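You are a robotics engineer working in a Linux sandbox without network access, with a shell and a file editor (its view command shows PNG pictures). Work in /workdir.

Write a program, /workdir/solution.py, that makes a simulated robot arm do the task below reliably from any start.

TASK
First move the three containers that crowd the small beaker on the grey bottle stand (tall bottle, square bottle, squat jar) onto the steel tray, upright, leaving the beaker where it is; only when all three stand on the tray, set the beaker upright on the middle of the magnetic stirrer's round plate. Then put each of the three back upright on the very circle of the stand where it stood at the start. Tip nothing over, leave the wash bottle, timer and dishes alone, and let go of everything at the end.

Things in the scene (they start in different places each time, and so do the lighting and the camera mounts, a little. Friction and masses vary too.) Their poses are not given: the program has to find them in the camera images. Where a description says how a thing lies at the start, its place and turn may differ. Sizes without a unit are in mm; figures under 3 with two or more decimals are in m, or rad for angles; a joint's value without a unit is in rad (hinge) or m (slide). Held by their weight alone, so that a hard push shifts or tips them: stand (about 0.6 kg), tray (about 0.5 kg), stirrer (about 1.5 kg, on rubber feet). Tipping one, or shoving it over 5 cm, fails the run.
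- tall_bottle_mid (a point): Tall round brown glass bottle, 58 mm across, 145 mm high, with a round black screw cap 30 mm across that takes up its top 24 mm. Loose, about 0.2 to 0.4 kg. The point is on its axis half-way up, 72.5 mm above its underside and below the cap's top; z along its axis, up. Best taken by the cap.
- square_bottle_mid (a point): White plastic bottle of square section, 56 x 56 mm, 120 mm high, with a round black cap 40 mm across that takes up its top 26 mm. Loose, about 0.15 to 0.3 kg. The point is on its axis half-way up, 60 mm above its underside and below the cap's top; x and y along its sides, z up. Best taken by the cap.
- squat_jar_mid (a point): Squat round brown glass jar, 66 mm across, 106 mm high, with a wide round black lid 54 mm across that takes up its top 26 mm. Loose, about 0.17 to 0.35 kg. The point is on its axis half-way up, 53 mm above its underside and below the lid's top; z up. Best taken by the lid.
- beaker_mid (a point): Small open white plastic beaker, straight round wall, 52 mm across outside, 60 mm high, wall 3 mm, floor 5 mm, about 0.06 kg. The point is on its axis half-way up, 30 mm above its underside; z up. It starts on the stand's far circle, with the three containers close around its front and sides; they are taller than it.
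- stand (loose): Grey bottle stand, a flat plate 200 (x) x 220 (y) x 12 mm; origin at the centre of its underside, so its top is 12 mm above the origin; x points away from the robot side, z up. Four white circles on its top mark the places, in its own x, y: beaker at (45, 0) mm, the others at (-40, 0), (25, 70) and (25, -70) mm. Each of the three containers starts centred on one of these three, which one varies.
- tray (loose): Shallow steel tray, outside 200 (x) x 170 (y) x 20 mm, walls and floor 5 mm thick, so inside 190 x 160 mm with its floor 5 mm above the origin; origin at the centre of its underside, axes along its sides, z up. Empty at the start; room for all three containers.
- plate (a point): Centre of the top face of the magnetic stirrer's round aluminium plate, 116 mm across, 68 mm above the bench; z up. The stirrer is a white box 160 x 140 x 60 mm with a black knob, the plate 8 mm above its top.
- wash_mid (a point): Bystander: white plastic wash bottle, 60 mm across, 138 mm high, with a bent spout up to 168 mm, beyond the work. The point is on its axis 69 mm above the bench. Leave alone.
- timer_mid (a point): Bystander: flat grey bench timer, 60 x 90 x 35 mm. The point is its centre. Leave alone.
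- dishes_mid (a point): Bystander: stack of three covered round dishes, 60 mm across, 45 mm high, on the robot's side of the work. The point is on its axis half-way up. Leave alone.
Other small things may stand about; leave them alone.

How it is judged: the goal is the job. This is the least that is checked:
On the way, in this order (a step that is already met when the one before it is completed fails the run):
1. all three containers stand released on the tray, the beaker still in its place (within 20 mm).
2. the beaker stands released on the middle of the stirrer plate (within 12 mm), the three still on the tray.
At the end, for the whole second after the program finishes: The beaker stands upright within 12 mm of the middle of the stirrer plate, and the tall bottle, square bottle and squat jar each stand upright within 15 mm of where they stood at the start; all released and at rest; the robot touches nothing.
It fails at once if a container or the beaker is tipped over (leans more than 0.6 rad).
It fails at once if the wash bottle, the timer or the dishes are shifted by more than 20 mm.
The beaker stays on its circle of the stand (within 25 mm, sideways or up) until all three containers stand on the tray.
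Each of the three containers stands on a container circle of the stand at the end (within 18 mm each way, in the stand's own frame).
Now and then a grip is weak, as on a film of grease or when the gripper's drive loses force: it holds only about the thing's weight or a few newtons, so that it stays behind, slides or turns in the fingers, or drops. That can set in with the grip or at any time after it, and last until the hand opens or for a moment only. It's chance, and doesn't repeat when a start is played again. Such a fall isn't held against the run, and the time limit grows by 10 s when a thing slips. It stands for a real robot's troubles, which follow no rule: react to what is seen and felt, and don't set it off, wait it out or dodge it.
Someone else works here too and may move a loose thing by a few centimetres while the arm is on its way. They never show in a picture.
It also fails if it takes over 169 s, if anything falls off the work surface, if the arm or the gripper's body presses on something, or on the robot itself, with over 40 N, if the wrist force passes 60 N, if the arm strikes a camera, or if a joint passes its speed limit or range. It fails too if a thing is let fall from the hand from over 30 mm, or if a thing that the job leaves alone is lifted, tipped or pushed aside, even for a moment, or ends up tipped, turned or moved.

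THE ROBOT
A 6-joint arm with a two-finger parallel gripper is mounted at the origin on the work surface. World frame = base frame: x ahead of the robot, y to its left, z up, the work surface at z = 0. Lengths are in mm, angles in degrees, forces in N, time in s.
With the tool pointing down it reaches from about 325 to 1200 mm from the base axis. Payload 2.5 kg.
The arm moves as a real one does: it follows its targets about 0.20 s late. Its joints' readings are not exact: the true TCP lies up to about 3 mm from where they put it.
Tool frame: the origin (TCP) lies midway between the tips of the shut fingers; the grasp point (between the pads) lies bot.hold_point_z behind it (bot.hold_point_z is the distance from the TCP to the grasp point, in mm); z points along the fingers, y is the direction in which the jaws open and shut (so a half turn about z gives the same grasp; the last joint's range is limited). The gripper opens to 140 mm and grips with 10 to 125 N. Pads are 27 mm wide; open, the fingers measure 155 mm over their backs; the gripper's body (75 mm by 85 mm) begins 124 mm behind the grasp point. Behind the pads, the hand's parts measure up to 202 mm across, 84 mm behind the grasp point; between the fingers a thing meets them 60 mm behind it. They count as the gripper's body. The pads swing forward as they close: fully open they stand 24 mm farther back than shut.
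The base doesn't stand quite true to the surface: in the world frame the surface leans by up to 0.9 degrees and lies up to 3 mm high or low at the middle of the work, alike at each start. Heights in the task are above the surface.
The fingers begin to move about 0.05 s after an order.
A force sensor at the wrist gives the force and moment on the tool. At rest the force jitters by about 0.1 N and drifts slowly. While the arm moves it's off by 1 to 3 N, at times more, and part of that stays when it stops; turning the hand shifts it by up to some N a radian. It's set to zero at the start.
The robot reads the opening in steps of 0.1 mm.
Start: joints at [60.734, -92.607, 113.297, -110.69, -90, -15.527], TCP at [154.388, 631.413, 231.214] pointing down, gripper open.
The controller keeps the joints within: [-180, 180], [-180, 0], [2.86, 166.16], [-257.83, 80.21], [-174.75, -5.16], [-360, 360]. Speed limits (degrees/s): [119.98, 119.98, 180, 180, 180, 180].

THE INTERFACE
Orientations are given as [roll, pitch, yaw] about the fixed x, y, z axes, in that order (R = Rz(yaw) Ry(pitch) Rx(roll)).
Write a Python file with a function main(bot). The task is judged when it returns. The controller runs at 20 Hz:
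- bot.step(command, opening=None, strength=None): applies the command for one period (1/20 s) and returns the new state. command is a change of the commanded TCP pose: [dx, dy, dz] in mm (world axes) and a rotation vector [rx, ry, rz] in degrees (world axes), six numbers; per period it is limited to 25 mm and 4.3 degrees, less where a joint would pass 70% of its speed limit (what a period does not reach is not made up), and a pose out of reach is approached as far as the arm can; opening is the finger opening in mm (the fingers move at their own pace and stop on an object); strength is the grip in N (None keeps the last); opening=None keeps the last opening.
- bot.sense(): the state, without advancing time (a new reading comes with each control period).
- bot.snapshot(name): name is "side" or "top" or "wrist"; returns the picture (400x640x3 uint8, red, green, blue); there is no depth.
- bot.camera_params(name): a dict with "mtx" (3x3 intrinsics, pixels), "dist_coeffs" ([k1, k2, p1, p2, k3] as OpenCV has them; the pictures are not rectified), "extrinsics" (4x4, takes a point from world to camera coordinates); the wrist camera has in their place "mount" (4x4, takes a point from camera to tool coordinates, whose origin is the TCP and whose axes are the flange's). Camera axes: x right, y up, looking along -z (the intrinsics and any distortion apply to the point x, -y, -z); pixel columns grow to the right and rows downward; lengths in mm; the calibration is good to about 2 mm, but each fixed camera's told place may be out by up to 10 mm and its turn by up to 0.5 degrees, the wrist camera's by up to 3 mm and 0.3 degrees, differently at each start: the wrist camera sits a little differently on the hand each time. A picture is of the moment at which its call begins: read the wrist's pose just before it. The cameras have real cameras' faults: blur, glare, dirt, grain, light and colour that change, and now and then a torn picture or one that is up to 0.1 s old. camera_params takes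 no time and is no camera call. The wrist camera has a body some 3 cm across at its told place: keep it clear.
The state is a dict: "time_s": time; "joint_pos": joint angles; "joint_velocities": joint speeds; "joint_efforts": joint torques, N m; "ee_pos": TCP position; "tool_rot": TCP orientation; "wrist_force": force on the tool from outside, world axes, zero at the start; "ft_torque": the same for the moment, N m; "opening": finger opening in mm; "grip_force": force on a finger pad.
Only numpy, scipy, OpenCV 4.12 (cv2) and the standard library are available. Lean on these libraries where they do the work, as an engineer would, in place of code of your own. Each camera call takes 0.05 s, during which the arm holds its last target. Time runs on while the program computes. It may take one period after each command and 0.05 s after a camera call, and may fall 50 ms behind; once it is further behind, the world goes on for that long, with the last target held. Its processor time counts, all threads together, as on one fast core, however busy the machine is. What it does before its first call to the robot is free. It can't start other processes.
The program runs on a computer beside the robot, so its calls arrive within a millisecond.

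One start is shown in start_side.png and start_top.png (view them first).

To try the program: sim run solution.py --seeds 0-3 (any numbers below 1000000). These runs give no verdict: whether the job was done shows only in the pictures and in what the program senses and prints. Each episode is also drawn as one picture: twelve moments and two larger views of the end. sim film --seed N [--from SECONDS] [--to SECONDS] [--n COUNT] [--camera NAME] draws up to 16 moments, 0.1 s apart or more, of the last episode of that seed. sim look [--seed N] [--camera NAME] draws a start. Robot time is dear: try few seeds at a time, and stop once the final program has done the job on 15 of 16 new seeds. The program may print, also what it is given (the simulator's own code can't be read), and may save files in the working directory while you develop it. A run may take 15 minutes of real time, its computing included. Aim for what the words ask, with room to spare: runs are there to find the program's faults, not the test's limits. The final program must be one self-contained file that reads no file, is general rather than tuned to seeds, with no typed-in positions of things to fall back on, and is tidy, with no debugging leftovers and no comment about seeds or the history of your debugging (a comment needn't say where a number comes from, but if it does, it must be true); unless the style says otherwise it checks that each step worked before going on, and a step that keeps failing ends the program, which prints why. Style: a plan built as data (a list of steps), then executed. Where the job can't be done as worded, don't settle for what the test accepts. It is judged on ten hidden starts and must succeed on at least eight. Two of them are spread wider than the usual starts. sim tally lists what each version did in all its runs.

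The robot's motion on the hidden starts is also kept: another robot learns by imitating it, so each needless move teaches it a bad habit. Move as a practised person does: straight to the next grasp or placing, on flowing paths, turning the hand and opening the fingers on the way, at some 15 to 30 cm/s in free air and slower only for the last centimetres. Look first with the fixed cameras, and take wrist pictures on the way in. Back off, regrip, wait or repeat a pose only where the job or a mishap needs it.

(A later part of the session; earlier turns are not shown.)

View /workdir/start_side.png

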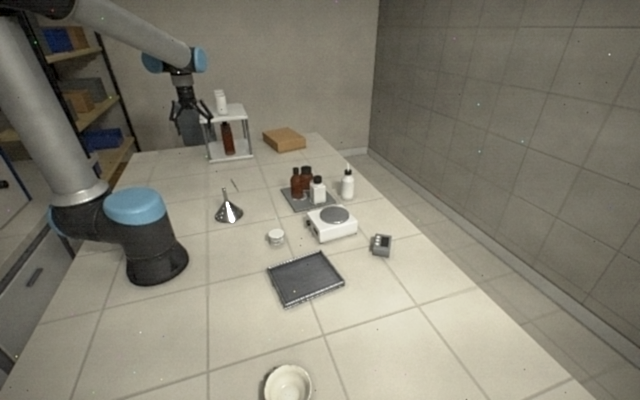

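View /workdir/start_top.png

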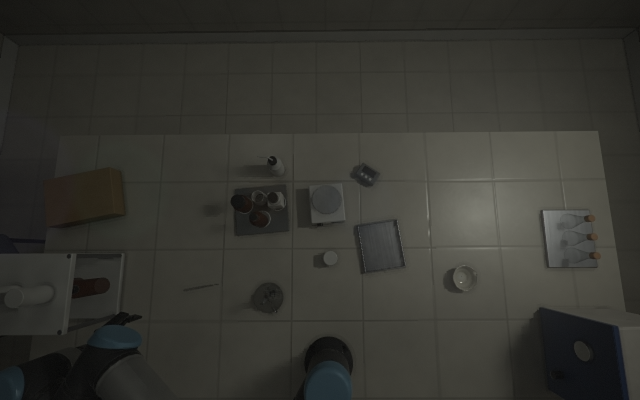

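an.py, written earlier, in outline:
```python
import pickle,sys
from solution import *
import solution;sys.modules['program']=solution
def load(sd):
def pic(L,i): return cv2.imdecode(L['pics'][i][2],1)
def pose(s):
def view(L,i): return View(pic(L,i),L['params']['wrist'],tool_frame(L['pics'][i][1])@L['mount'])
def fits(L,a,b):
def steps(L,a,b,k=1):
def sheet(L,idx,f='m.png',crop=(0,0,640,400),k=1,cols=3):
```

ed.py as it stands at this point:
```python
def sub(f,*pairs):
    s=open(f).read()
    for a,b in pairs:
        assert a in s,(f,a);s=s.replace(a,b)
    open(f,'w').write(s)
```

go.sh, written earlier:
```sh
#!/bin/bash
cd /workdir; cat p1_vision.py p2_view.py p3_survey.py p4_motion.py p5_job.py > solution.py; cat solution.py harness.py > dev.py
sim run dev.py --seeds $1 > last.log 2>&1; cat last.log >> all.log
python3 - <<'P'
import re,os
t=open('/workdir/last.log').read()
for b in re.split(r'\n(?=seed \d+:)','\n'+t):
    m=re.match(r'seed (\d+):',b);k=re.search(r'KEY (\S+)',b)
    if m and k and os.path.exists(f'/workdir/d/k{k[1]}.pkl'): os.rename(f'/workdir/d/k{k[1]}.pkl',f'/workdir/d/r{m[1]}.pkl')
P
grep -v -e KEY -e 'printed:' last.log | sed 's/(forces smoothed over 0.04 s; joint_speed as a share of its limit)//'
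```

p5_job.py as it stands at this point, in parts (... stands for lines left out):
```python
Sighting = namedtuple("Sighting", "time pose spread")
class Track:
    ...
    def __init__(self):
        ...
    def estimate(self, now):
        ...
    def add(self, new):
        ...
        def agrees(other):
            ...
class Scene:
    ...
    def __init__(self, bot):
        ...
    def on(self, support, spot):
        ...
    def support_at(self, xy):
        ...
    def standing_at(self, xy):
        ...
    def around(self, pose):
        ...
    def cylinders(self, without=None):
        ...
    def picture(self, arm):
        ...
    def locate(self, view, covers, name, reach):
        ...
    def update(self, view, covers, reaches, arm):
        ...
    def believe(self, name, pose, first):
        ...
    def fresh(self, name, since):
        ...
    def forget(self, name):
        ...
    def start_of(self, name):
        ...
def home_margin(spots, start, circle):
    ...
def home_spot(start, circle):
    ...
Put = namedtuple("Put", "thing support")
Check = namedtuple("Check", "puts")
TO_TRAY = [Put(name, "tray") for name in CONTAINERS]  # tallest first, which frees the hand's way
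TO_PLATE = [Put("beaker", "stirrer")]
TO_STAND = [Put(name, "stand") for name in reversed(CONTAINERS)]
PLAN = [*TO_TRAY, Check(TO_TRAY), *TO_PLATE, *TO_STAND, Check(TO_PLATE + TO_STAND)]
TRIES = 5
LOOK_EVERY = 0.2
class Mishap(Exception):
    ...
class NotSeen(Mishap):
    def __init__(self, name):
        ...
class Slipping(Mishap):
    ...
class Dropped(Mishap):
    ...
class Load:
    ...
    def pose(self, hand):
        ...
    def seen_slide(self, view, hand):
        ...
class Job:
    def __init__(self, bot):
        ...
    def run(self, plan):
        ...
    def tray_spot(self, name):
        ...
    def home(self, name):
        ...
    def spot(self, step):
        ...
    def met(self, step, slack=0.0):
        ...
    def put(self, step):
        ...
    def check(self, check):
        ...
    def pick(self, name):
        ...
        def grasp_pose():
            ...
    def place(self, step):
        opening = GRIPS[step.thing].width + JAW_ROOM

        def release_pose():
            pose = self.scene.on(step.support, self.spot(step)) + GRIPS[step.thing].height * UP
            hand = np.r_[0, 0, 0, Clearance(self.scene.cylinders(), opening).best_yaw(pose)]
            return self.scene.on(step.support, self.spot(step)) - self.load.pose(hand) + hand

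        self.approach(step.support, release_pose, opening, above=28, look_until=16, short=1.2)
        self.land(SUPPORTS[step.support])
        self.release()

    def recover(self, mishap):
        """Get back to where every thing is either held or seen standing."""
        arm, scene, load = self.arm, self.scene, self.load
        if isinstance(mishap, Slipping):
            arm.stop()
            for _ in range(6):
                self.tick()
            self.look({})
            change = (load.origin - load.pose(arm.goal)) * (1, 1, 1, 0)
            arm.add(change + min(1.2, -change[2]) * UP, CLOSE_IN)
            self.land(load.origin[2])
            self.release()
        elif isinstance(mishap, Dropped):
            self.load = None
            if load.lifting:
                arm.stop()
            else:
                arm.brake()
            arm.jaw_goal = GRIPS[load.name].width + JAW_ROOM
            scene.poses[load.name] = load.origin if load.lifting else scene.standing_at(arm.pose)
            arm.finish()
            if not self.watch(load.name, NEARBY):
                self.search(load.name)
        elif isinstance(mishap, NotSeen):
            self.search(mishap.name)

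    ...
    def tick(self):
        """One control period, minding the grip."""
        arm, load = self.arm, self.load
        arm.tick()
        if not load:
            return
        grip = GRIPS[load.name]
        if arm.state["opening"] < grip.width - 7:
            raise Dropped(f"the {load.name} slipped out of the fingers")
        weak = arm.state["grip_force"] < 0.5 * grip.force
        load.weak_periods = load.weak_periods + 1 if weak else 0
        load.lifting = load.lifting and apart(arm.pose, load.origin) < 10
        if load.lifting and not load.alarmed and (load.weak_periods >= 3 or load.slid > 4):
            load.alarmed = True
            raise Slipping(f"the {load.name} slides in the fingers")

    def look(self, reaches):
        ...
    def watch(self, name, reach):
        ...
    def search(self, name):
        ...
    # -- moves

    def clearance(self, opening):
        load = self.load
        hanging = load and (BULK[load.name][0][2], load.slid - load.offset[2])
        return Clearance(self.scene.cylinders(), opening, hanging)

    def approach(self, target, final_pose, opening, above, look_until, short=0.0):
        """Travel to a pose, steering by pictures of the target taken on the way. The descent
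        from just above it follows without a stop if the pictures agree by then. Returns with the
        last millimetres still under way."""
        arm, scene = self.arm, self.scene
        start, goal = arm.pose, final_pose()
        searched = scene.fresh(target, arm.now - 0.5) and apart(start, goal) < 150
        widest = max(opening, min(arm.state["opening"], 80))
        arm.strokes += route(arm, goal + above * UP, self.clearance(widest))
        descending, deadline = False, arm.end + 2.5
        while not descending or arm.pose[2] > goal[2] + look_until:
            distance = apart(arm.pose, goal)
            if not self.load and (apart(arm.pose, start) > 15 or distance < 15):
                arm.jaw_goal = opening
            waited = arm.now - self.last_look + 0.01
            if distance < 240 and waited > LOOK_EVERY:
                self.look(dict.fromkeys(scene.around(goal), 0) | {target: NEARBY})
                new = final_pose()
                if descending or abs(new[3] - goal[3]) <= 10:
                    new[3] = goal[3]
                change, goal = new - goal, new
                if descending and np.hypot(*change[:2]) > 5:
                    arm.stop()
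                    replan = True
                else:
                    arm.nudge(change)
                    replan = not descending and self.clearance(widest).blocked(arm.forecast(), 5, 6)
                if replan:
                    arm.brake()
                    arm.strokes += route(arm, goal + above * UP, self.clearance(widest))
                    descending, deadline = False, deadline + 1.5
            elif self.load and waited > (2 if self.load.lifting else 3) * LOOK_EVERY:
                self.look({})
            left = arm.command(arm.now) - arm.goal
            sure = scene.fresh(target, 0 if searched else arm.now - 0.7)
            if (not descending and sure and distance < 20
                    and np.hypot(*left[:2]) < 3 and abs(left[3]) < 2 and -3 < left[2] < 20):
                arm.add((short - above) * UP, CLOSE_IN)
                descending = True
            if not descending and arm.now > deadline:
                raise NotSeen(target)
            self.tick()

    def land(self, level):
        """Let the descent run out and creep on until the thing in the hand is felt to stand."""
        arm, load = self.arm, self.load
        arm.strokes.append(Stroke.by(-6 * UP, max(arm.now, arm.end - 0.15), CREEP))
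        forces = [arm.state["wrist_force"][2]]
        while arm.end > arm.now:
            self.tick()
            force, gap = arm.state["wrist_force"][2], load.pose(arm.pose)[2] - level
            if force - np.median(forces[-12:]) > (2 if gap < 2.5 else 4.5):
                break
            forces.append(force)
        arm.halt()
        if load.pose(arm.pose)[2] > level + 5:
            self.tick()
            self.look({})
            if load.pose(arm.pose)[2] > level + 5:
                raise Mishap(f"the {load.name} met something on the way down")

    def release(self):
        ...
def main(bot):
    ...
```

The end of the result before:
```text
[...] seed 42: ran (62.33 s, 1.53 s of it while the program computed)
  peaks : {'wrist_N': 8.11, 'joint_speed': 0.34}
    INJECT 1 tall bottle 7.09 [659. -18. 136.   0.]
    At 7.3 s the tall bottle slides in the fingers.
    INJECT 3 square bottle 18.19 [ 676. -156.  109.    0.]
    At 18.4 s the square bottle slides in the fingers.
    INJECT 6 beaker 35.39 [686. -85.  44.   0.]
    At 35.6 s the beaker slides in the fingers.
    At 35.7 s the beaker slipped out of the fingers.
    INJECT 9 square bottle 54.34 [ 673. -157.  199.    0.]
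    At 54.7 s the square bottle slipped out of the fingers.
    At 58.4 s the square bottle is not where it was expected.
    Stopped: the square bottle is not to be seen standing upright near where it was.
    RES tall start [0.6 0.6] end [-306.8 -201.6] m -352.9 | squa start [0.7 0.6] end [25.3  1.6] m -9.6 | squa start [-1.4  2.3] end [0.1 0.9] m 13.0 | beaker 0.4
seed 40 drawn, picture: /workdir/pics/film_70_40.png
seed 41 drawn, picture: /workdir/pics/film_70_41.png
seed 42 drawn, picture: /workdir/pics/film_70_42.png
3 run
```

```bash
cd /workdir; python3 - <<'E'
from an import *
import os
for sd in (41,42):
    L=load(sd);print([(round(t,1),n) for t,n,a in L['ev']][-8:])
L=load(42);fits(L,54,70);n=len(L['pics']);sheet(L,[n-1,n-8,n-20],'a.png')
L=load(41);steps(L,55.4,56.5);fits(L,55,70);n=len(L['pics']);sheet(L,[n-1,n-8,n-13],'b.png')
cv2.imwrite('m.png',np.vstack([cv2.imread('a.png'),cv2.imread('b.png')]))
E
sim film --seed 40 --from 56.6 --to 57.8 --n 12 --camera wrist
```

View /workdir/m.png

```text
[(49.0, 'release'), (49.4, 'pick'), (53.5, 'place'), (55.9, 'recover'), (55.9, 'brake'), (57.2, 'search'), (57.2, 'brake'), (59.0, 'brake')]
[(52.3, 'place'), (54.7, 'recover'), (54.7, 'brake'), (55.5, 'pick'), (58.4, 'recover'), (58.4, 'search'), (58.4, 'brake'), (60.5, 'brake')]
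162 54.04 [ 650.2 -160.6  234.3    1. ] | stand [642.1 -89.9   5.8] q0.77 v0.66 39 | squat [601.3 -95.6] q0.67 v0.35 16
163 54.24 [ 669.6 -158.   214.7    0.2] | stand [641.9 -90.6   6.7] q0.84 v0.60 39 | squat None q0.00 v0.00 3
164 54.44 [ 674.5 -157.3  183.8    0. ] | stand [645.1 -92.3   5.2] q0.67 v0.61 44 | squat None q0.00 v0.00 4
165 54.64 [ 675.1 -157.2  155.     0. ] | stand [642.4 -91.4   7.6] q0.78 v0.56 48 | squat None q0.00 v0.00 4
166 55.39 [ 675.5 -157.4  116.5    0. ] | squar [ 699.9 -152.9] q0.69 v1.00 35
167 55.49 [ 675.5 -157.4  116.3    0. ] | squar [ 699.9 -152.7] q0.69 v1.00 23
168 55.69 [ 675.4 -157.4  116.5    0. ] | stand [641.4 -91.2   7. ] q0.87 v0.51 19 | squar [ 699.9 -152.6] q0.69 v1.00 28 | squat None q0.00 v0.00 3
169 55.89 [ 675.3 -157.3  122.7   -0. ] | stand [641.4 -91.2   7. ] q0.86 v0.53 20 | squar [ 699.5 -153.4] q0.65 v1.00 32 | squat None q0.00 v0.00 4
170 56.09 [ 676.2 -157.3  139.8    0. ] | stand [641.3 -89.    7.1] q0.87 v0.53 20 | squar None q0.00 v0.00 27 | squat None q0.00 v0.00 4
171 56.29 [ 682.1 -156.3  152.6   -0. ] | stand [641.6 -91.    6.9] q0.84 v0.51 20 | squar [ 699.6 -150.5] q0.53 v1.00 28 | squat None q0.00 v0.00 3
172 56.49 [ 691.7 -154.4  155.5    0. ] | stand [641.6 -91.2   6.9] q0.82 v0.47 20 | squar [ 702.1 -150.2] q0.55 v1.00 28 | squat None q0.00 v0.00 0
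173 56.69 [ 698.2 -153.2  153.4    0. ] | stand [641.6 -91.2   6.9] q0.82 v0.46 20 | squar [ 704.8 -153.8] q0.55 v1.00 28 | squat None q0.00 v0.00 4
174 56.89 [ 699.7 -152.9  143.7    0. ] | stand [641.5 -91.2   6.8] q0.82 v0.46 23 | squar [ 705.4 -151. ] q0.57 v1.00 23 | squat None q0.00 v0.00 3
175 59.89 [ 660.  -152.7  221.3    0. ] | squar None q0.00 v0.00 99
176 60.04 [ 659.8 -152.7  220.3    0. ] | squar None q0.00 v0.00 71
177 60.14 [ 659.8 -152.7  220.1    0. ] | squar None q0.00 v0.00 55
178 60.24 [ 659.8 -152.7  220.     0. ] | squar None q0.00 v0.00 55
179 60.34 [ 659.8 -152.7  220.     0. ] | squar None q0.00 v0.00 67
180 60.44 [ 659.8 -152.7  220.     0. ] | squar None q0.00 v0.00 76
55.42 [-5.5  9.1 -0.1] [567.8 142.1 172.1   2.4] [-0.8 -1.  -2.6] [-0.0, 0.06, 0.0] op 25.0/39.0 g 15.0
55.52 [-9.1 15.1 -0.2] [555.5 162.4 172.    1.8] [-0.7  0.1 -3.5] [0.12, 0.19, 0.0] op 25.0/39.0 g 15.0
55.58 [-3.5  5.8 -0.4] [550.3 171.  172.    1.5] [-0.2 -0.9 -3. ] [-0.06, -0.05, -0.0] op 40.6/39.0 g 15.0
55.62 [-2.7  4.5 -1.1] [545.1 179.7 172.1   1.2] [ 0.1  0.3 -0.2] [0.06, 0.05, 0.0] op 40.6/40.5 g 0.0
55.73 [-3.2  5.4 -3.7] [536.4 194.1 171.7   0.7] [-1.5  1.  -0.4] [0.12, 0.14, 0.0] op 40.6/40.5 g 0.0
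55.77 [-0.7  1.2 -2.1] [533.3 199.3 171.    0.5] [-0.1 -0.2 -0. ] [0.07, 0.06, 0.0] op 40.6/40.5 g 0.0
55.83 [-0.3  0.5 -2.9] [530.6 203.7 169.8   0.4] [-1.1 -0.2  0.3] [0.1, 0.1, -0.0] op 25.0/40.5 g 0.0
55.92 [ 0.   0.1 -9.2] [526.8 209.5 166.2   0.2] [-0.7 -0.4 -0.3] [0.06, 0.1, 0.01] op 25.0/25.2 g 0.0
55.98 [ 0.1 -0.1 -4.7] [526.  211.1 163.9   0.1] [-0.7 -0.6  1.1] [0.04, 0.07, 0.01] op 31.0/25.0 g 0.0
56.02 [ 0.  -0.  -3.9] [525.4 212.2 160.3   0.1] [ 0.4 -0.9  0.2] [0.03, 0.05, 0.01] op 37.0/30.6 g 0.0
56.08 [ 0. -0. -3.] [524.9 212.9 156.1   0. ] [ 0.6  0.1 -0. ] [0.03, 0.05, 0.0] op 43.0/36.6 g 0.0
56.12 [ 0.  -0.  -2.1] [524.6 213.2 151.9   0. ] [ 0.9 -0.1 -0.1] [0.03, 0.04, 0.0] op 49.0/42.6 g 0.0
56.17 [ 0.  -0.  -1.3] [524.3 213.5 148.2   0. ] [ 0.2 -0.7 -0.5] [0.0, 0.04, 0.0] op 55.0/48.6 g 0.0
56.23 [ 0.  -0.  -0.7] [524.2 213.6 145.    0. ] [-0.1  0.1 -0.5] [0.01, 0.03, -0.0] op 61.0/54.6 g 0.0
56.27 [ 0.  -0.  -0.3] [524.1 213.7 142.5   0. ] [ 0.2 -0.4 -0.6] [-0.0, 0.03, 0.01] op 64.0/60.6 g 0.0
56.33 [ 0. -0. -0.] [524.  213.8 140.6   0. ] [-0.3 -0.4 -0.7] [0.0, 0.04, 0.0] op 64.0/63.8 g 0.0
56.38 [0. 0. 0.] [524.  213.8 139.3   0. ] [-0.4 -0.3 -0.5] [-0.01, 0.03, 0.01] op 64.0/64.0 g 0.0
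56.42 [0. 0. 0.] [524.  213.8 138.4   0. ] [-0.4 -0.6 -0.3] [-0.01, 0.05, 0.01] op 64.0/64.0 g 0.0
56.48 [0. 0. 0.] [524.  213.8 137.9  -0. ] [-0.1 -0.5  0. ] [-0.01, 0.04, -0.0] op 64.0/64.0 g 0.0
150 55.02 [617.9  58.7 172.1   5.2] | stand [486.2 274.7  11.1] q0.67 v0.64 28 | squat [446.3 266.5] q0.79 v0.49 11
151 55.23 [592.9 100.4 172.1   3.8] | stand [484.8 277.3  10.8] q0.69 v0.64 32 | squat [448.1 265. ] q0.82 v0.42 7
152 55.42 [567.8 142.1 172.1   2.4] | stand [485.1 277.6  11.2] q0.72 v0.59 31 | squat None q0.00 v0.00 0
153 55.62 [545.1 179.7 172.1   1.2] | stand [485.8 277.2  11.3] q0.83 v0.59 27 | squat None q0.00 v0.00 3
154 55.83 [530.6 203.7 169.8   0.4] | stand [485.8 276.6  11.3] q0.76 v0.54 31 | squat None q0.00 v0.00 3
155 56.58 [524.  213.9 137.3   0. ] | squar None q0.00 v0.00 16
156 56.67 [524.1 213.9 137.1  -0. ] | squar None q0.00 v0.00 28
157 56.77 [524.1 213.9 137.1  -0. ] | squar None q0.00 v0.00 20
158 56.88 [524.1 213.9 137.   -0. ] | squar None q0.00 v0.00 23
159 56.98 [524.1 213.9 137.   -0. ] | squar None q0.00 v0.00 28
160 57.08 [524.1 213.9 137.    0. ] | squar None q0.00 v0.00 28
161 58.38 [487.1 209.5 220.3   0. ] | squar None q0.00 v0.00 100
162 58.52 [486.9 209.5 220.1  -0. ] | squar None q0.00 v0.00 79
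163 58.62 [486.9 209.5 220.   -0. ] | squar None q0.00 v0.00 76
164 58.73 [486.8 209.5 220.   -0. ] | squar None q0.00 v0.00 63
165 58.83 [486.8 209.5 220.   -0. ] | squar None q0.00 v0.00 95
166 58.92 [486.8 209.5 220.    0. ] | squar None q0.00 v0.00 76
picture: /workdir/pics/part_0_40.png
```

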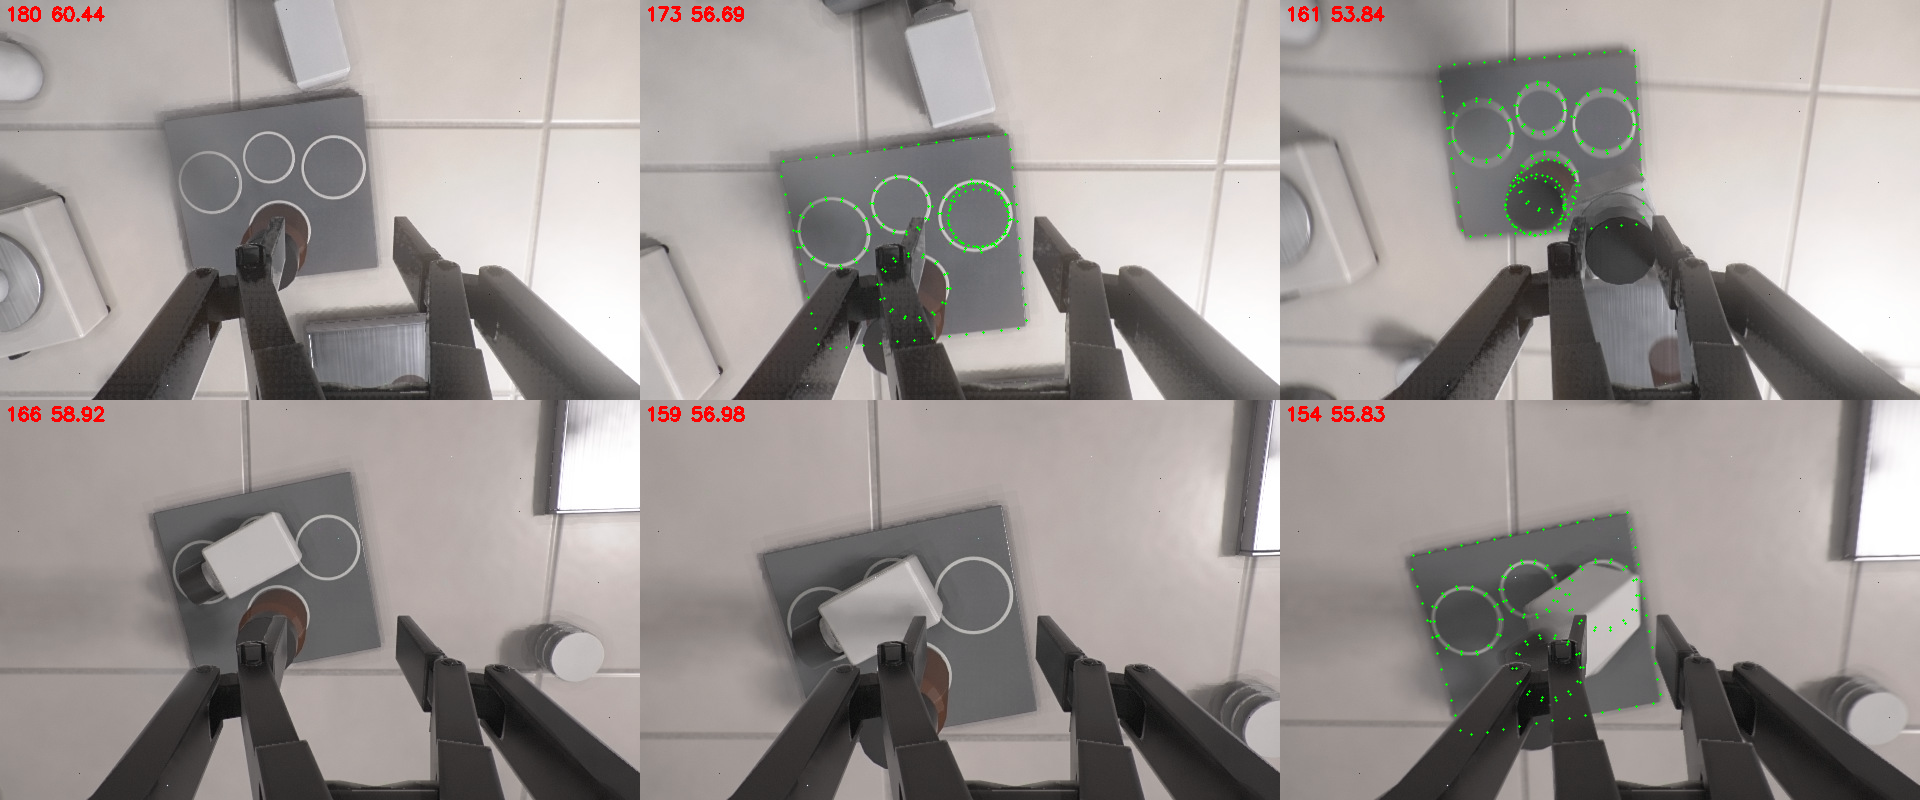

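```bash
cd /workdir; python3 - <<'E'
from ed import sub
sub('p5_job.py',('''            if load.lifting:
                arm.stop()
            else:
                arm.brake()
''','''            arm.stop()
            if arm.velocity[2] < 0:
                arm.origin[2] = arm.pose[2] + 10  # keep off its top
'''),
('''        if load.lifting and not load.alarmed and (load.weak_periods >= 3 or load.slid > 4):
            load.alarmed = True
            raise Slipping(f"the {load.name} slides in the fingers")
''','''        if not load.alarmed and (load.weak_periods >= 3 or load.slid > 3):
            load.alarmed = True
            if load.lifting:
                raise Slipping(f"the {load.name} slides in the fingers")
            print(f"At {arm.now:.1f} s the grip on the {load.name} gives way; squeezing harder.")
            arm.strength = 2.5 * grip.force
'''),
('''            return self.scene.on(step.support, self.spot(step)) - self.load.pose(hand) + hand
''','''            short = 3.5 if self.load.alarmed else 1.2
            return spot - self.load.pose(hand) + hand + short * UP
'''),
('''            pose = self.scene.on(step.support, self.spot(step)) + GRIPS[step.thing].height * UP
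''','''            spot = self.scene.on(step.support, self.spot(step))
            pose = spot + GRIPS[step.thing].height * UP
'''),
("above=28, look_until=16, short=1.2)","above=27, look_until=15)"),("look_until, short=0.0):","look_until):"),("arm.add((short - above) * UP","arm.add(-above * UP"),
("Stroke.by(-6 * UP,","Stroke.by(-8 * UP,"),("min(1.2, -change[2])","min(2, -change[2])"))
E
rm faults.txt; time ./go.sh 100-111
```

```text
seed 100: ran (58.12 s, 1.27 s of it while the program computed)
  peaks : {'wrist_N': 8.25, 'joint_speed': 0.3}
    The square bottle began 17 mm off its circle's centre; it goes back 5 mm off it.
    Done: the beaker is on the stirrer and the three containers are back on the stand.
    RES tall start [-0.2  1.6] end [-0.5  0.3] m 13.7 | squa start [15.1  7.4] end [4.4 3.2] m 3.5 | squa start [0.6 1.2] end [-0.1  0.4] m 13.9 | beaker 0.4
seed 101: ran (69.11 s, 1.31 s of it while the program computed)
  peaks : {'wrist_N': 6.56, 'joint_speed': 0.26}
    At 33.3 s the beaker slides in the fingers.
    Done: the beaker is on the stirrer and the three containers are back on the stand.
    RES tall start [-5.  -2.6] end [-0.   0.6] m 9.1 | squa start [-0.1  1.3] end [0. 0.] m 13.8 | squa start [0.5 0.9] end [-0.1 -0. ] m 13.9 | beaker 0.3
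seed 102: ran (69.5 s, 1.45 s of it while the program computed)
  peaks : {'wrist_N': 6.3, 'joint_speed': 0.27}; upsets: ['tray was moved 26 mm at 10.6 s']
    Done: the beaker is on the stirrer and the three containers are back on the stand.
    RES tall start [ 1.9 -1.3] end [ 0.3 -0.1] m 13.0 | squa start [-0.5  1.3] end [ 0.3 -0.5] m 13.0 | squa start [0.3 0.8] end [-0.  0.] m 14.1 | beaker 0.2
seed 103: ran (64.41 s, 1.31 s of it while the program computed)
  peaks : {'wrist_N': 9.73, 'joint_speed': 0.3}; upsets: ['tray was moved 18 mm at 7.7 s']
    At 30.3 s the beaker slides in the fingers.
    At 36.0 s the grip on the beaker gives way; squeezing harder.
    Done: the beaker is on the stirrer and the three containers are back on the stand.
    RES tall start [-8.8  4.4] end [-0.   0.5] m 5.4 | squa start [0.9 0.2] end [0.1 0.6] m 14.1 | squa start [0.9 0.2] end [-0.1 -0.5] m 13.8 | beaker 0.2
seed 104: ran (61.22 s, 1.22 s of it while the program computed)
  peaks : {'wrist_N': 7.4, 'joint_speed': 0.25}
    Done: the beaker is on the stirrer and the three containers are back on the stand.
    RES tall start [-0.2  1.4] end [-0.3  0.4] m 14.1 | squa start [0.4 1.9] end [0.  0.3] m 13.3 | squa start [0.4 1.7] end [-0.3  0.5] m 13.6 | beaker 0.8
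seed 105: ran (60.19 s, 1.19 s of it while the program computed)
  peaks : {'wrist_N': 7.42, 'joint_speed': 0.28}; upsets: ['tray was moved 29 mm at 8.9 s']
    The square bottle began 13 mm off its circle's centre; it goes back 2 mm off it.
    Done: the beaker is on the stirrer and the three containers are back on the stand.
    RES tall start [0.3 0.6] end [-0.1 -0.1] m 14.2 | squa start [-9.4  9. ] end [-1.7  1.1] m 4.0 | squa start [0.2 0.5] end [-0.5  0.7] m 14.3 | beaker 0.1
seed 106: ran (61.2 s, 1.2 s of it while the program computed)
  peaks : {'wrist_N': 8.15, 'joint_speed': 0.29}
    Done: the beaker is on the stirrer and the three containers are back on the stand.
    RES tall start [0.4 0.9] end [0.  0.4] m 14.4 | squa start [-0.   0.7] end [0.  0.5] m 14.8 | squa start [-0.2  0.7] end [-0.6  0.5] m 14.5 | beaker 0.3
seed 107: ran (62.64 s, 1.24 s of it while the program computed)
  peaks : {'wrist_N': 7.96, 'joint_speed': 0.32}
    The squat jar began 34 mm off its circle's centre; it goes back 19 mm off it.
    The square bottle began 29 mm off its circle's centre; it goes back 16 mm off it.
    The tall bottle began 37 mm off its circle's centre; no spot is near enough to both, so it goes on the centre.
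    Done: the beaker is on the stirrer and the three containers are back on the stand.
    RES tall start [-33.3 -15.6] end [-0.1  0.5] m -21.9 | squa start [28.5  1.2] end [15.2  1.6] m 1.7 | squa start [ -9.7 -32.3] end [ -8.1 -17.7] m 0.3 | beaker 0.6
seed 108: ran (69.05 s, 1.3 s of it while the program computed)
  peaks : {'wrist_N': 9.1, 'joint_speed': 0.34}; upsets: ['tray was moved 27 mm at 8.4 s']
    Done: the beaker is on the stirrer and the three containers are back on the stand.
    RES tall start [-0.1  1.1] end [-0.5  0.7] m 14.5 | squa start [-0.9  1.1] end [-0.3  0.7] m 14.3 | squa start [-0.4  1.2] end [-0.6  0.6] m 14.3 | beaker 0.7
seed 109: ran (59.17 s, 1.17 s of it while the program computed)
  peaks : {'wrist_N': 12.0, 'joint_speed': 0.29}
    The tall bottle began 37 mm off its circle's centre; no spot is near enough to both, so it goes on the centre.
    Done: the beaker is on the stirrer and the three containers are back on the stand.
    RES tall start [-16.7 -33.4] end [-0.3  0.7] m -22.9 | squa start [-0.8  1.1] end [0.1 0.6] m 13.9 | squa start [-0.5  0.9] end [-0.2 -0.1] m 14.0 | beaker 0.4
seed 110: ran (61.79 s, 1.19 s of it while the program computed)
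  peaks : {'wrist_N': 9.43, 'joint_speed': 0.29}
    Done: the beaker is on the stirrer and the three containers are back on the stand.
    RES tall start [-0.3  0.8] end [-0.1  0.4] m 14.5 | squa start [-0.4  0.8] end [0.4 0.3] m 14.0 | squa start [-0.2  0.9] end [-0.2  1. ] m 14.9 | beaker 0.4
seed 111: ran (55.43 s, 1.13 s of it while the program computed)
  peaks : {'wrist_N': 9.13, 'joint_speed': 0.25}
    Done: the beaker is on the stirrer and the three containers are back on the stand.
    RES tall start [0.2 0.7] end [-0.6  0.5] m 14.2 | squa start [-0.   1.2] end [-0.3  1. ] m 14.6 | squa start [0.2 0.5] end [-0.6  0.4] m 14.2 | beaker 0.5
seed 100 drawn, picture: /workdir/pics/film_82_100.png
seed 101 drawn, picture: /workdir/pics/film_82_101.png
seed 102 drawn, picture: /workdir/pics/film_82_102.png
seed 103 drawn, picture: /workdir/pics/film_82_103.png
seed 104 drawn, picture: /workdir/pics/film_82_104.png
seed 105 drawn, picture: /workdir/pics/film_82_105.png
seed 106 drawn, picture: /workdir/pics/film_82_106.png
seed 107 drawn, picture: /workdir/pics/film_82_107.png
seed 108 drawn, picture: /workdir/pics/film_82_108.png
seed 109 drawn, picture: /workdir/pics/film_82_109.png
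seed 110 drawn, picture: /workdir/pics/film_82_110.png
seed 111 drawn, picture: /workdir/pics/film_82_111.png
12 run

real	5m43.538s
user	0m0.055s
sys	0m0.011s
```

```bash
cd /workdir; python3 - <<'E'
from an import *
def show(sd,a,b):
    L=load(sd);steps(L,a,b);print([(round(L['pics'][h[0]][1]['time_s'],2),round(float(h[4][0]),1),round(float(h[4][1]),1)) for h in L['hand'] if h[1]=='beaker']);return L
L=show(101,32.5,34);L=show(103,29.5,31);steps(L,35.6,36.3)
for sd in range(100,112):
    L=load(sd);t=[t for t,n,a in L['ev'] if n=='place' and 'beaker' in a[0]];S=[x[3] for x in L['steps'] if t[-1]<x[3]['time_s']<t[-1]+2]
    print(sd,np.array([[s['opening'],s['grip_force']] for s in S[:24:3]]).T.round(1).tolist(),[round(float(h[4][0]),1) for h in L['hand'] if h[1]=='beaker'])
E
```

```text
32.53 [ 0. -0. -0.] [610.3 315.6  45.2  -0. ] [ 0.4  0.5 -0.3] [0.02, 0.03, 0.02] op 76.0/76.0 g 0.0
32.58 [-0.  0.  0.] [610.3 315.6  44.   -0. ] [ 0.4 -0.1 -0.4] [0.03, 0.03, -0.01] op 76.0/76.0 g 0.0
32.63 [0. 0. 0.] [610.4 315.6  43.3  -0. ] [ 0.2  0.  -0.4] [0.02, 0.04, 0.0] op 71.0/76.0 g 0.0
32.68 [0. 0. 0.] [610.4 315.6  42.8  -0. ] [ 0.5 -0.1 -0.5] [0.02, 0.05, 0.0] op 66.0/71.3 g 0.0
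32.73 [0. 0. 0.] [610.4 315.6  42.5   0. ] [ 0.4 -0.1 -0.5] [0.02, 0.05, 0.01] op 61.0/66.3 g 0.0
32.78 [0. 0. 0.] [610.4 315.6  42.3   0. ] [-0.  -0.  -0.2] [0.02, 0.05, 0.01] op 56.0/61.3 g 0.0
32.83 [0. 0. 0.] [610.4 315.6  42.2   0. ] [ 0.4  0.1 -0.2] [0.01, 0.06, 0.02] op 51.0/56.3 g 0.0
32.88 [0. 0. 0.] [610.5 315.6  42.1  -0. ] [-1.4 -0.4  5.3] [-0.22, 0.59, -0.0] op 46.0/51.5 g 7.5
32.93 [0. 0. 0.] [610.6 315.7  42.2   0. ] [-0.4 -0.   2.4] [-0.09, 0.31, 0.01] op 41.0/51.2 g 11.9
33.03 [-0.   0.   0.5] [610.6 315.7  42.2   0. ] [0.6 0.3 0.2] [0.02, -0.01, -0.04] op 37.0/50.2 g 11.1
33.08 [-0.   0.   1.3] [610.5 315.7  42.2   0. ] [ 0.7  0.4 -0.3] [0.04, -0.02, 0.02] op 37.0/50.1 g 16.4
33.13 [-0.   0.   2.3] [610.4 315.6  42.3   0. ] [ 0.4  0.  -1.1] [-0.0, 0.05, 0.02] op 37.0/50.4 g 6.1
33.18 [-0.  -0.   3.6] [610.3 315.6  43.    0. ] [ 0.3  0.1 -1.1] [0.03, 0.04, 0.01] op 37.0/50.5 g 5.1
33.23 [-0.  -0.4  4.9] [610.3 315.6  44.2  -0. ] [ 0.2  0.4 -1.1] [0.04, 0.04, 0.01] op 37.0/50.5 g 4.9
33.28 [ 0.  -1.1  6.2] [610.3 315.5  46.3  -0. ] [ 0.3  0.6 -1. ] [0.05, 0.05, 0.03] op 37.0/50.5 g 4.7
33.33 [-0.1  0.7 -7.2] [610.3 315.3  49.4   0. ] [-0.1  0.2 -0.4] [0.01, 0.07, 0.02] op 37.0/50.5 g 4.4
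33.38 [0. 0. 0.] [610.6 315.1  52.2   0. ] [ 0.2 -0.3  0.7] [0.03, 0.03, -0.0] op 37.0/50.5 g 4.1
33.43 [0. 0. 0.] [610.7 315.   53.3   0. ] [0.5 0.3 0.2] [0.03, 0.01, -0.0] op 37.0/50.5 g 4.0
33.48 [0. 0. 0.] [610.6 314.9  53.6   0. ] [ 0.5 -0.1 -0.5] [0.02, 0.02, -0.0] op 37.0/50.5 g 4.0
33.53 [0. 0. 0.] [610.5 314.8  53.6   0. ] [ 0.3  0.1 -0.3] [0.01, 0.01, 0.02] op 37.0/50.5 g 4.0
33.58 [0. 0. 0.] [610.5 314.8  53.6   0. ] [ 0.6 -0.1  0.1] [0.05, -0.0, 0.01] op 37.0/50.4 g 4.6
33.68 [ 0.   0.1 -0. ] [610.5 314.8  53.6   0. ] [0.5 0.2 0.1] [0.06, -0.0, 0.0] op 37.0/50.4 g 4.9
33.73 [ 0.   0.1 -0. ] [610.5 314.8  53.6   0. ] [0.5 0.3 0. ] [0.06, 0.0, 0.02] op 37.0/50.4 g 4.9
33.78 [ 0.   0.2 -0. ] [610.5 314.9  53.6   0. ] [0.6 0.2 0.3] [0.01, 0.01, 0.01] op 37.0/50.4 g 4.9
33.83 [ 0.   0.2 -0. ] [610.4 314.9  53.6   0. ] [ 0.2 -0.4  0.1] [-0.06, 0.02, 0.01] op 37.0/50.4 g 5.0
33.88 [ 0.   0.2 -0. ] [610.5 315.   53.6   0. ] [ 0.3 -0.5  0. ] [-0.08, 0.04, 0.0] op 37.0/50.4 g 5.0
33.93 [ 0.   0.1 -0. ] [610.5 315.1  53.6   0. ] [ 0.5 -0.4  0.2] [-0.08, 0.05, 0.01] op 37.0/50.4 g 5.0
33.98 [ 0.   0.1 -0.2] [610.5 315.3  53.6  -0. ] [ 0.5 -0.3  0. ] [-0.07, 0.04, 0.0] op 37.0/50.4 g 5.0
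[(33.58, 10.3, 0.2), (37.13, -0.1, 0.3), (37.63, -0.1, 0.3), (37.83, -0.2, 0.3), (38.03, -0.4, 0.3), (38.23, -0.3, 0.3), (38.43, -0.4, 0.3), (38.63, -0.3, 0.3), (38.83, -0.5, 0.3), (39.03, -0.4, 0.3), (39.23, -0.4, 0.3)]
29.50 [ 0.  -0.  -0.3] [502.6 239.1  46.9  -0. ] [-0.5 -0.4 -0.2] [0.02, 0.05, -0.01] op 76.0/76.0 g 0.0
29.55 [ 0. -0. -0.] [502.6 239.1  45.2  -0. ] [-0.2  0.2 -0.4] [0.02, 0.05, -0.02] op 76.0/76.0 g 0.0
29.60 [-0.  0.  0.] [502.6 239.1  44.1  -0. ] [-0.2 -0.2 -1. ] [0.03, 0.05, -0.02] op 76.0/76.0 g 0.0
29.65 [0. 0. 0.] [502.6 239.1  43.3  -0. ] [-0.3 -0.2 -0.5] [0.03, 0.04, -0.01] op 71.0/76.0 g 0.0
29.70 [0. 0. 0.] [502.6 239.1  42.8  -0. ] [-0.3 -0.2 -0.4] [0.01, 0.04, -0.01] op 66.0/71.3 g 0.0
29.75 [0. 0. 0.] [502.6 239.1  42.5  -0. ] [-0.5 -0.3 -0.3] [0.01, 0.05, -0.01] op 61.0/66.3 g 0.0
29.80 [0. 0. 0.] [502.6 239.1  42.3  -0. ] [-0.6 -0.1 -0.2] [0.01, 0.04, -0.01] op 56.0/61.3 g 0.0
29.85 [0. 0. 0.] [502.6 239.1  42.2  -0. ] [-0.5 -0.4 -0.2] [0.01, 0.05, -0.02] op 51.0/56.3 g 0.0
29.90 [0. 0. 0.] [502.7 239.1  42.1   0. ] [-0.7 -0.8  0.3] [-0.16, 0.09, -0.02] op 46.0/51.3 g 0.3
29.95 [0. 0. 0.] [502.8 239.2  42.2   0. ] [-1.5 -0.1  3.1] [-0.04, 0.41, -0.03] op 41.0/50.5 g 12.0
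30.05 [-0.   0.   0.5] [502.8 239.2  42.2   0. ] [-2.3 -0.3  4. ] [-0.09, 0.55, -0.04] op 37.0/50.5 g 12.1
30.10 [-0.   0.   1.3] [502.8 239.2  42.2   0. ] [-0.8 -0.1  0.9] [-0.0, 0.07, -0.03] op 37.0/50.5 g 11.9
30.15 [-0.   0.   2.3] [502.6 239.1  42.4  -0. ] [-0.4 -0.3 -1.2] [0.02, 0.07, -0.03] op 37.0/50.1 g 15.2
30.20 [-0.  -0.   3.6] [502.5 239.1  43.   -0. ] [-0.6  0.2 -1.8] [0.03, 0.06, -0.01] op 37.0/50.5 g 5.2
30.25 [-0.1 -0.4  4.9] [502.5 239.1  44.3  -0. ] [-0.4 -0.2 -1.8] [0.06, 0.05, -0.01] op 37.0/50.5 g 4.0
30.30 [-0.1 -1.1  6.2] [502.5 239.   46.4  -0. ] [-0.5 -0.3 -1.7] [0.05, 0.05, -0.03] op 37.0/50.5 g 3.7
30.35 [ 0.   0.7 -7.2] [502.4 238.8  49.4  -0. ] [-0.5  0.  -0.2] [0.03, 0.08, -0.01] op 37.0/50.5 g 3.5
30.40 [0. 0. 0.] [502.7 238.6  52.2   0. ] [-0.4 -0.4  0.7] [0.05, 0.04, -0.02] op 37.0/50.5 g 3.3
30.45 [0. 0. 0.] [502.8 238.5  53.3   0. ] [-0.4 -0.1 -0.5] [0.05, 0.04, -0.02] op 37.0/50.5 g 3.2
30.50 [0. 0. 0.] [502.7 238.4  53.6   0. ] [-0.2 -0.3 -0.2] [0.03, 0.04, -0.02] op 37.0/50.5 g 3.2
30.55 [0. 0. 0.] [502.7 238.4  53.7   0. ] [-0.1 -0.4 -0.5] [0.02, 0.01, -0.02] op 37.0/50.5 g 3.2
30.60 [0. 0. 0.] [502.6 238.3  53.7  -0. ] [-0.4 -0.3 -0.5] [0.05, -0.01, -0.02] op 37.0/50.5 g 3.2
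30.70 [ 0.   0.1 -0. ] [502.6 238.3  53.6  -0. ] [-0.4 -0.1 -0. ] [0.09, -0.03, -0.01] op 37.0/50.5 g 3.6
30.75 [ 0.   0.1 -0. ] [502.6 238.3  53.6  -0. ] [ 0.2 -0.  -0.2] [0.06, -0.02, -0.01] op 37.0/50.5 g 3.7
30.80 [ 0.   0.2 -0. ] [502.6 238.4  53.6   0. ] [-0.3 -0.3 -0.1] [0.01, 0.01, -0.01] op 37.0/50.5 g 3.8
30.85 [ 0.   0.2 -0. ] [502.6 238.5  53.6   0. ] [-0.2 -0.4 -0.4] [-0.07, 0.0, -0.01] op 37.0/50.5 g 3.8
30.90 [ 0.   0.2 -0. ] [502.6 238.5  53.6   0. ] [-0.1 -0.5 -0.3] [-0.08, 0.03, -0.01] op 37.0/50.5 g 3.8
30.95 [ 0.   0.1 -0. ] [502.6 238.6  53.6  -0. ] [-0.3 -0.7 -0.4] [-0.08, 0.06, -0.02] op 37.0/50.5 g 3.8
31.00 [ 0.   0.1 -0.2] [502.7 238.8  53.6  -0. ] [-0.1 -0.3 -0.4] [-0.09, 0.06, -0.02] op 37.0/50.5 g 3.8
[(30.6, 11.2, 0.2), (34.15, 0.0, 0.1), (34.75, 0.1, 0.1), (35.35, -0.4, 0.1), (35.9, 4.6, 0.1), (36.1, 4.6, 0.1), (36.3, 4.6, 0.1), (36.5, 4.8, 0.1), (36.7, 4.8, 0.1), (36.9, 4.6, 0.1), (37.1, 4.4, 0.1), (37.3, 4.4, 0.1), (37.5, 4.4, 0.1)]
35.60 [ -0.7 -12.2   0.1] [486.8 -49.8 204.1   0. ] [-0.2  0.3 -0.6] [0.02, 0.05, -0.01] op 37.0/50.4 g 9.0
35.65 [ -0.7 -12.2   0.1] [486.1 -62.6 204.1   0. ] [-0.4 -0.2 -0.4] [-0.0, 0.05, -0.02] op 37.0/50.5 g 4.4
35.70 [ -0.7 -12.2   0.1] [485.4 -75.3 204.1   0. ] [-0.8 -0.8 -0.1] [-0.01, 0.05, -0.01] op 37.0/50.0 g 17.4
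35.75 [ -0.7 -12.2   0.1] [484.6 -87.8 204.1  -0. ] [ 0.3 -0.  -0.1] [0.01, 0.04, -0.01] op 37.0/50.0 g 17.4
35.80 [ -0.7 -12.2   0.1] [ 483.9 -100.2  204.2   -0. ] [-0.7 -0.2 -0.9] [0.01, 0.05, -0.02] op 37.0/50.0 g 17.4
35.85 [ -0.7 -12.2   0.1] [ 483.2 -112.6  204.2   -0. ] [ 0.1 -0.7 -0.7] [0.0, 0.05, -0.01] op 37.0/50.0 g 17.4
35.90 [ -0.7 -12.2   0.1] [ 482.5 -124.8  204.2   -0. ] [-0.1 -0.1 -0.9] [0.03, 0.06, -0.01] op 37.0/50.0 g 17.4
36.00 [ -1.4 -24.5   0.3] [ 481.1 -148.   204.2   -0. ] [ 0.8 -0.8 -1.6] [-0.0, 0.04, -0.01] op 37.0/50.0 g 17.4
36.05 [ -0.7 -12.2   0.4] [ 480.4 -158.8  204.2   -0. ] [ 0.4  1.3 -1. ] [0.22, 0.06, -0.01] op 37.0/49.1 g 36.4
36.10 [ -0.7 -12.2   0.5] [ 479.7 -171.2  204.3    0. ] [-0.1 -0.2 -0.5] [0.03, 0.04, -0.03] op 37.0/49.1 g 36.4
36.20 [ -1.4 -24.7   1.3] [ 478.4 -195.6  204.8   -0. ] [-0.7 -0.3 -1.3] [-0.02, 0.04, -0.01] op 37.0/49.1 g 36.4
36.25 [ -0.6 -12.9   0.8] [ 477.6 -206.9  205.    -0. ] [-0.4  0.7 -1.3] [0.22, 0.05, -0.01] op 37.0/49.1 g 36.4
36.30 [ -0.6 -13.4   0.8] [ 477.  -219.7  205.5    0. ] [-0.9  0.4 -0.9] [0.08, 0.05, -0.01] op 37.0/49.1 g 36.4
100 [[51.7, 51.7, 51.7, 51.7, 51.7, 51.7, 51.7, 51.7], [11.9, 12.0, 12.0, 12.0, 12.0, 12.0, 12.0, 12.1]] [-0.0, -0.1, -0.1, -0.1, -0.0, -0.1, -0.2, 0.0, 0.1, 0.3, 0.3, 0.4]
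101 [[50.2, 50.2, 50.2, 50.2, 50.2, 50.2, 50.2, 50.2], [12.5, 12.2, 12.2, 12.2, 12.2, 12.2, 12.2, 12.2]] [10.3, -0.1, -0.1, -0.2, -0.4, -0.3, -0.4, -0.3, -0.5, -0.4, -0.4]
102 [[51.9, 51.9, 51.9, 51.9, 51.9, 51.9, 51.9, 51.9], [12.0, 12.0, 12.0, 12.0, 12.0, 12.0, 12.1, 12.1]] [0.0, 0.3, 0.1, 0.0, -0.0, 0.3, 0.2, 0.2, 0.1, 0.0]
103 [[50.2, 50.2, 50.2, 50.2, 50.2, 50.2, 50.2, 50.2], [12.7, 12.3, 12.3, 12.3, 12.3, 12.3, 12.3, 12.3]] [11.2, 0.0, 0.1, -0.4, 4.6, 4.6, 4.6, 4.8, 4.8, 4.6, 4.4, 4.4, 4.4]
104 [[52.1, 51.9, 51.9, 51.9, 51.9, 51.9, 51.9, 51.9], [11.7, 12.0, 12.0, 12.0, 12.0, 12.0, 12.1, 12.1]] [0.1, 0.5, 0.2, 0.0, 2.1, 2.1, 2.0, 2.0, 2.0, 2.0]
105 [[51.2, 51.2, 51.2, 51.2, 51.2, 51.2, 51.2, 51.2], [11.9, 12.0, 12.0, 12.0, 12.0, 12.0, 12.0, 12.0]] [0.2, 0.1, 0.1, 0.2, 0.2, 0.2, 0.2, 0.1, 0.2, 0.6, 0.5, 0.4]
106 [[50.3, 50.3, 50.3, 50.3, 50.3, 50.3, 50.3, 50.3], [12.3, 12.0, 12.0, 12.0, 12.0, 12.0, 12.0, 12.0]] [0.1, -0.1, -0.0, -0.0, 0.0, 0.0, -0.0, -0.1, -0.1, -0.1, -0.1, -0.0]
107 [[52.3, 52.3, 52.3, 52.3, 52.3, 52.3, 52.3, 52.3], [11.7, 12.0, 12.0, 12.1, 12.1, 12.1, 12.1, 12.1]] [-0.0, -0.3, 0.3, 0.1, -0.1, -0.1, 0.0, 0.2, 0.3, 0.4]
108 [[51.1, 51.1, 51.1, 51.1, 51.1, 51.1, 51.1, 51.1], [11.8, 12.0, 12.0, 12.0, 12.0, 12.0, 12.0, 12.0]] [0.3, 0.3, 0.4, 0.3, 0.4, 0.4, 0.3, -0.1, 0.1, 0.0]
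109 [[52.2, 52.1, 52.1, 52.1, 52.1, 52.1, 52.1, 52.1], [11.6, 12.0, 12.0, 12.1, 12.1, 12.1, 12.1, 12.1]] [0.2, 0.2, 0.2, 0.3, 0.2, 0.2, 0.1, -0.4, -0.2, -0.1, -0.1, -0.0]
110 [[50.9, 50.9, 50.9, 50.9, 50.9, 50.9, 50.9, 50.9], [12.0, 12.0, 12.0, 12.0, 12.0, 12.0, 12.0, 12.0]] [0.0, -0.0, 0.0, -0.1, -0.1, -0.1, 0.0, 0.2, 0.1, 0.2, 0.2, 0.1]
111 [[52.1, 52.1, 52.1, 52.1, 52.1, 52.1, 52.1, 52.1], [11.9, 12.0, 12.0, 12.1, 12.1, 12.1, 12.1, 12.1]] [0.3, 0.0, 0.1, -0.0, 0.0, 0.0, 0.0, -0.1, 0.0, -0.0, 0.0]
```

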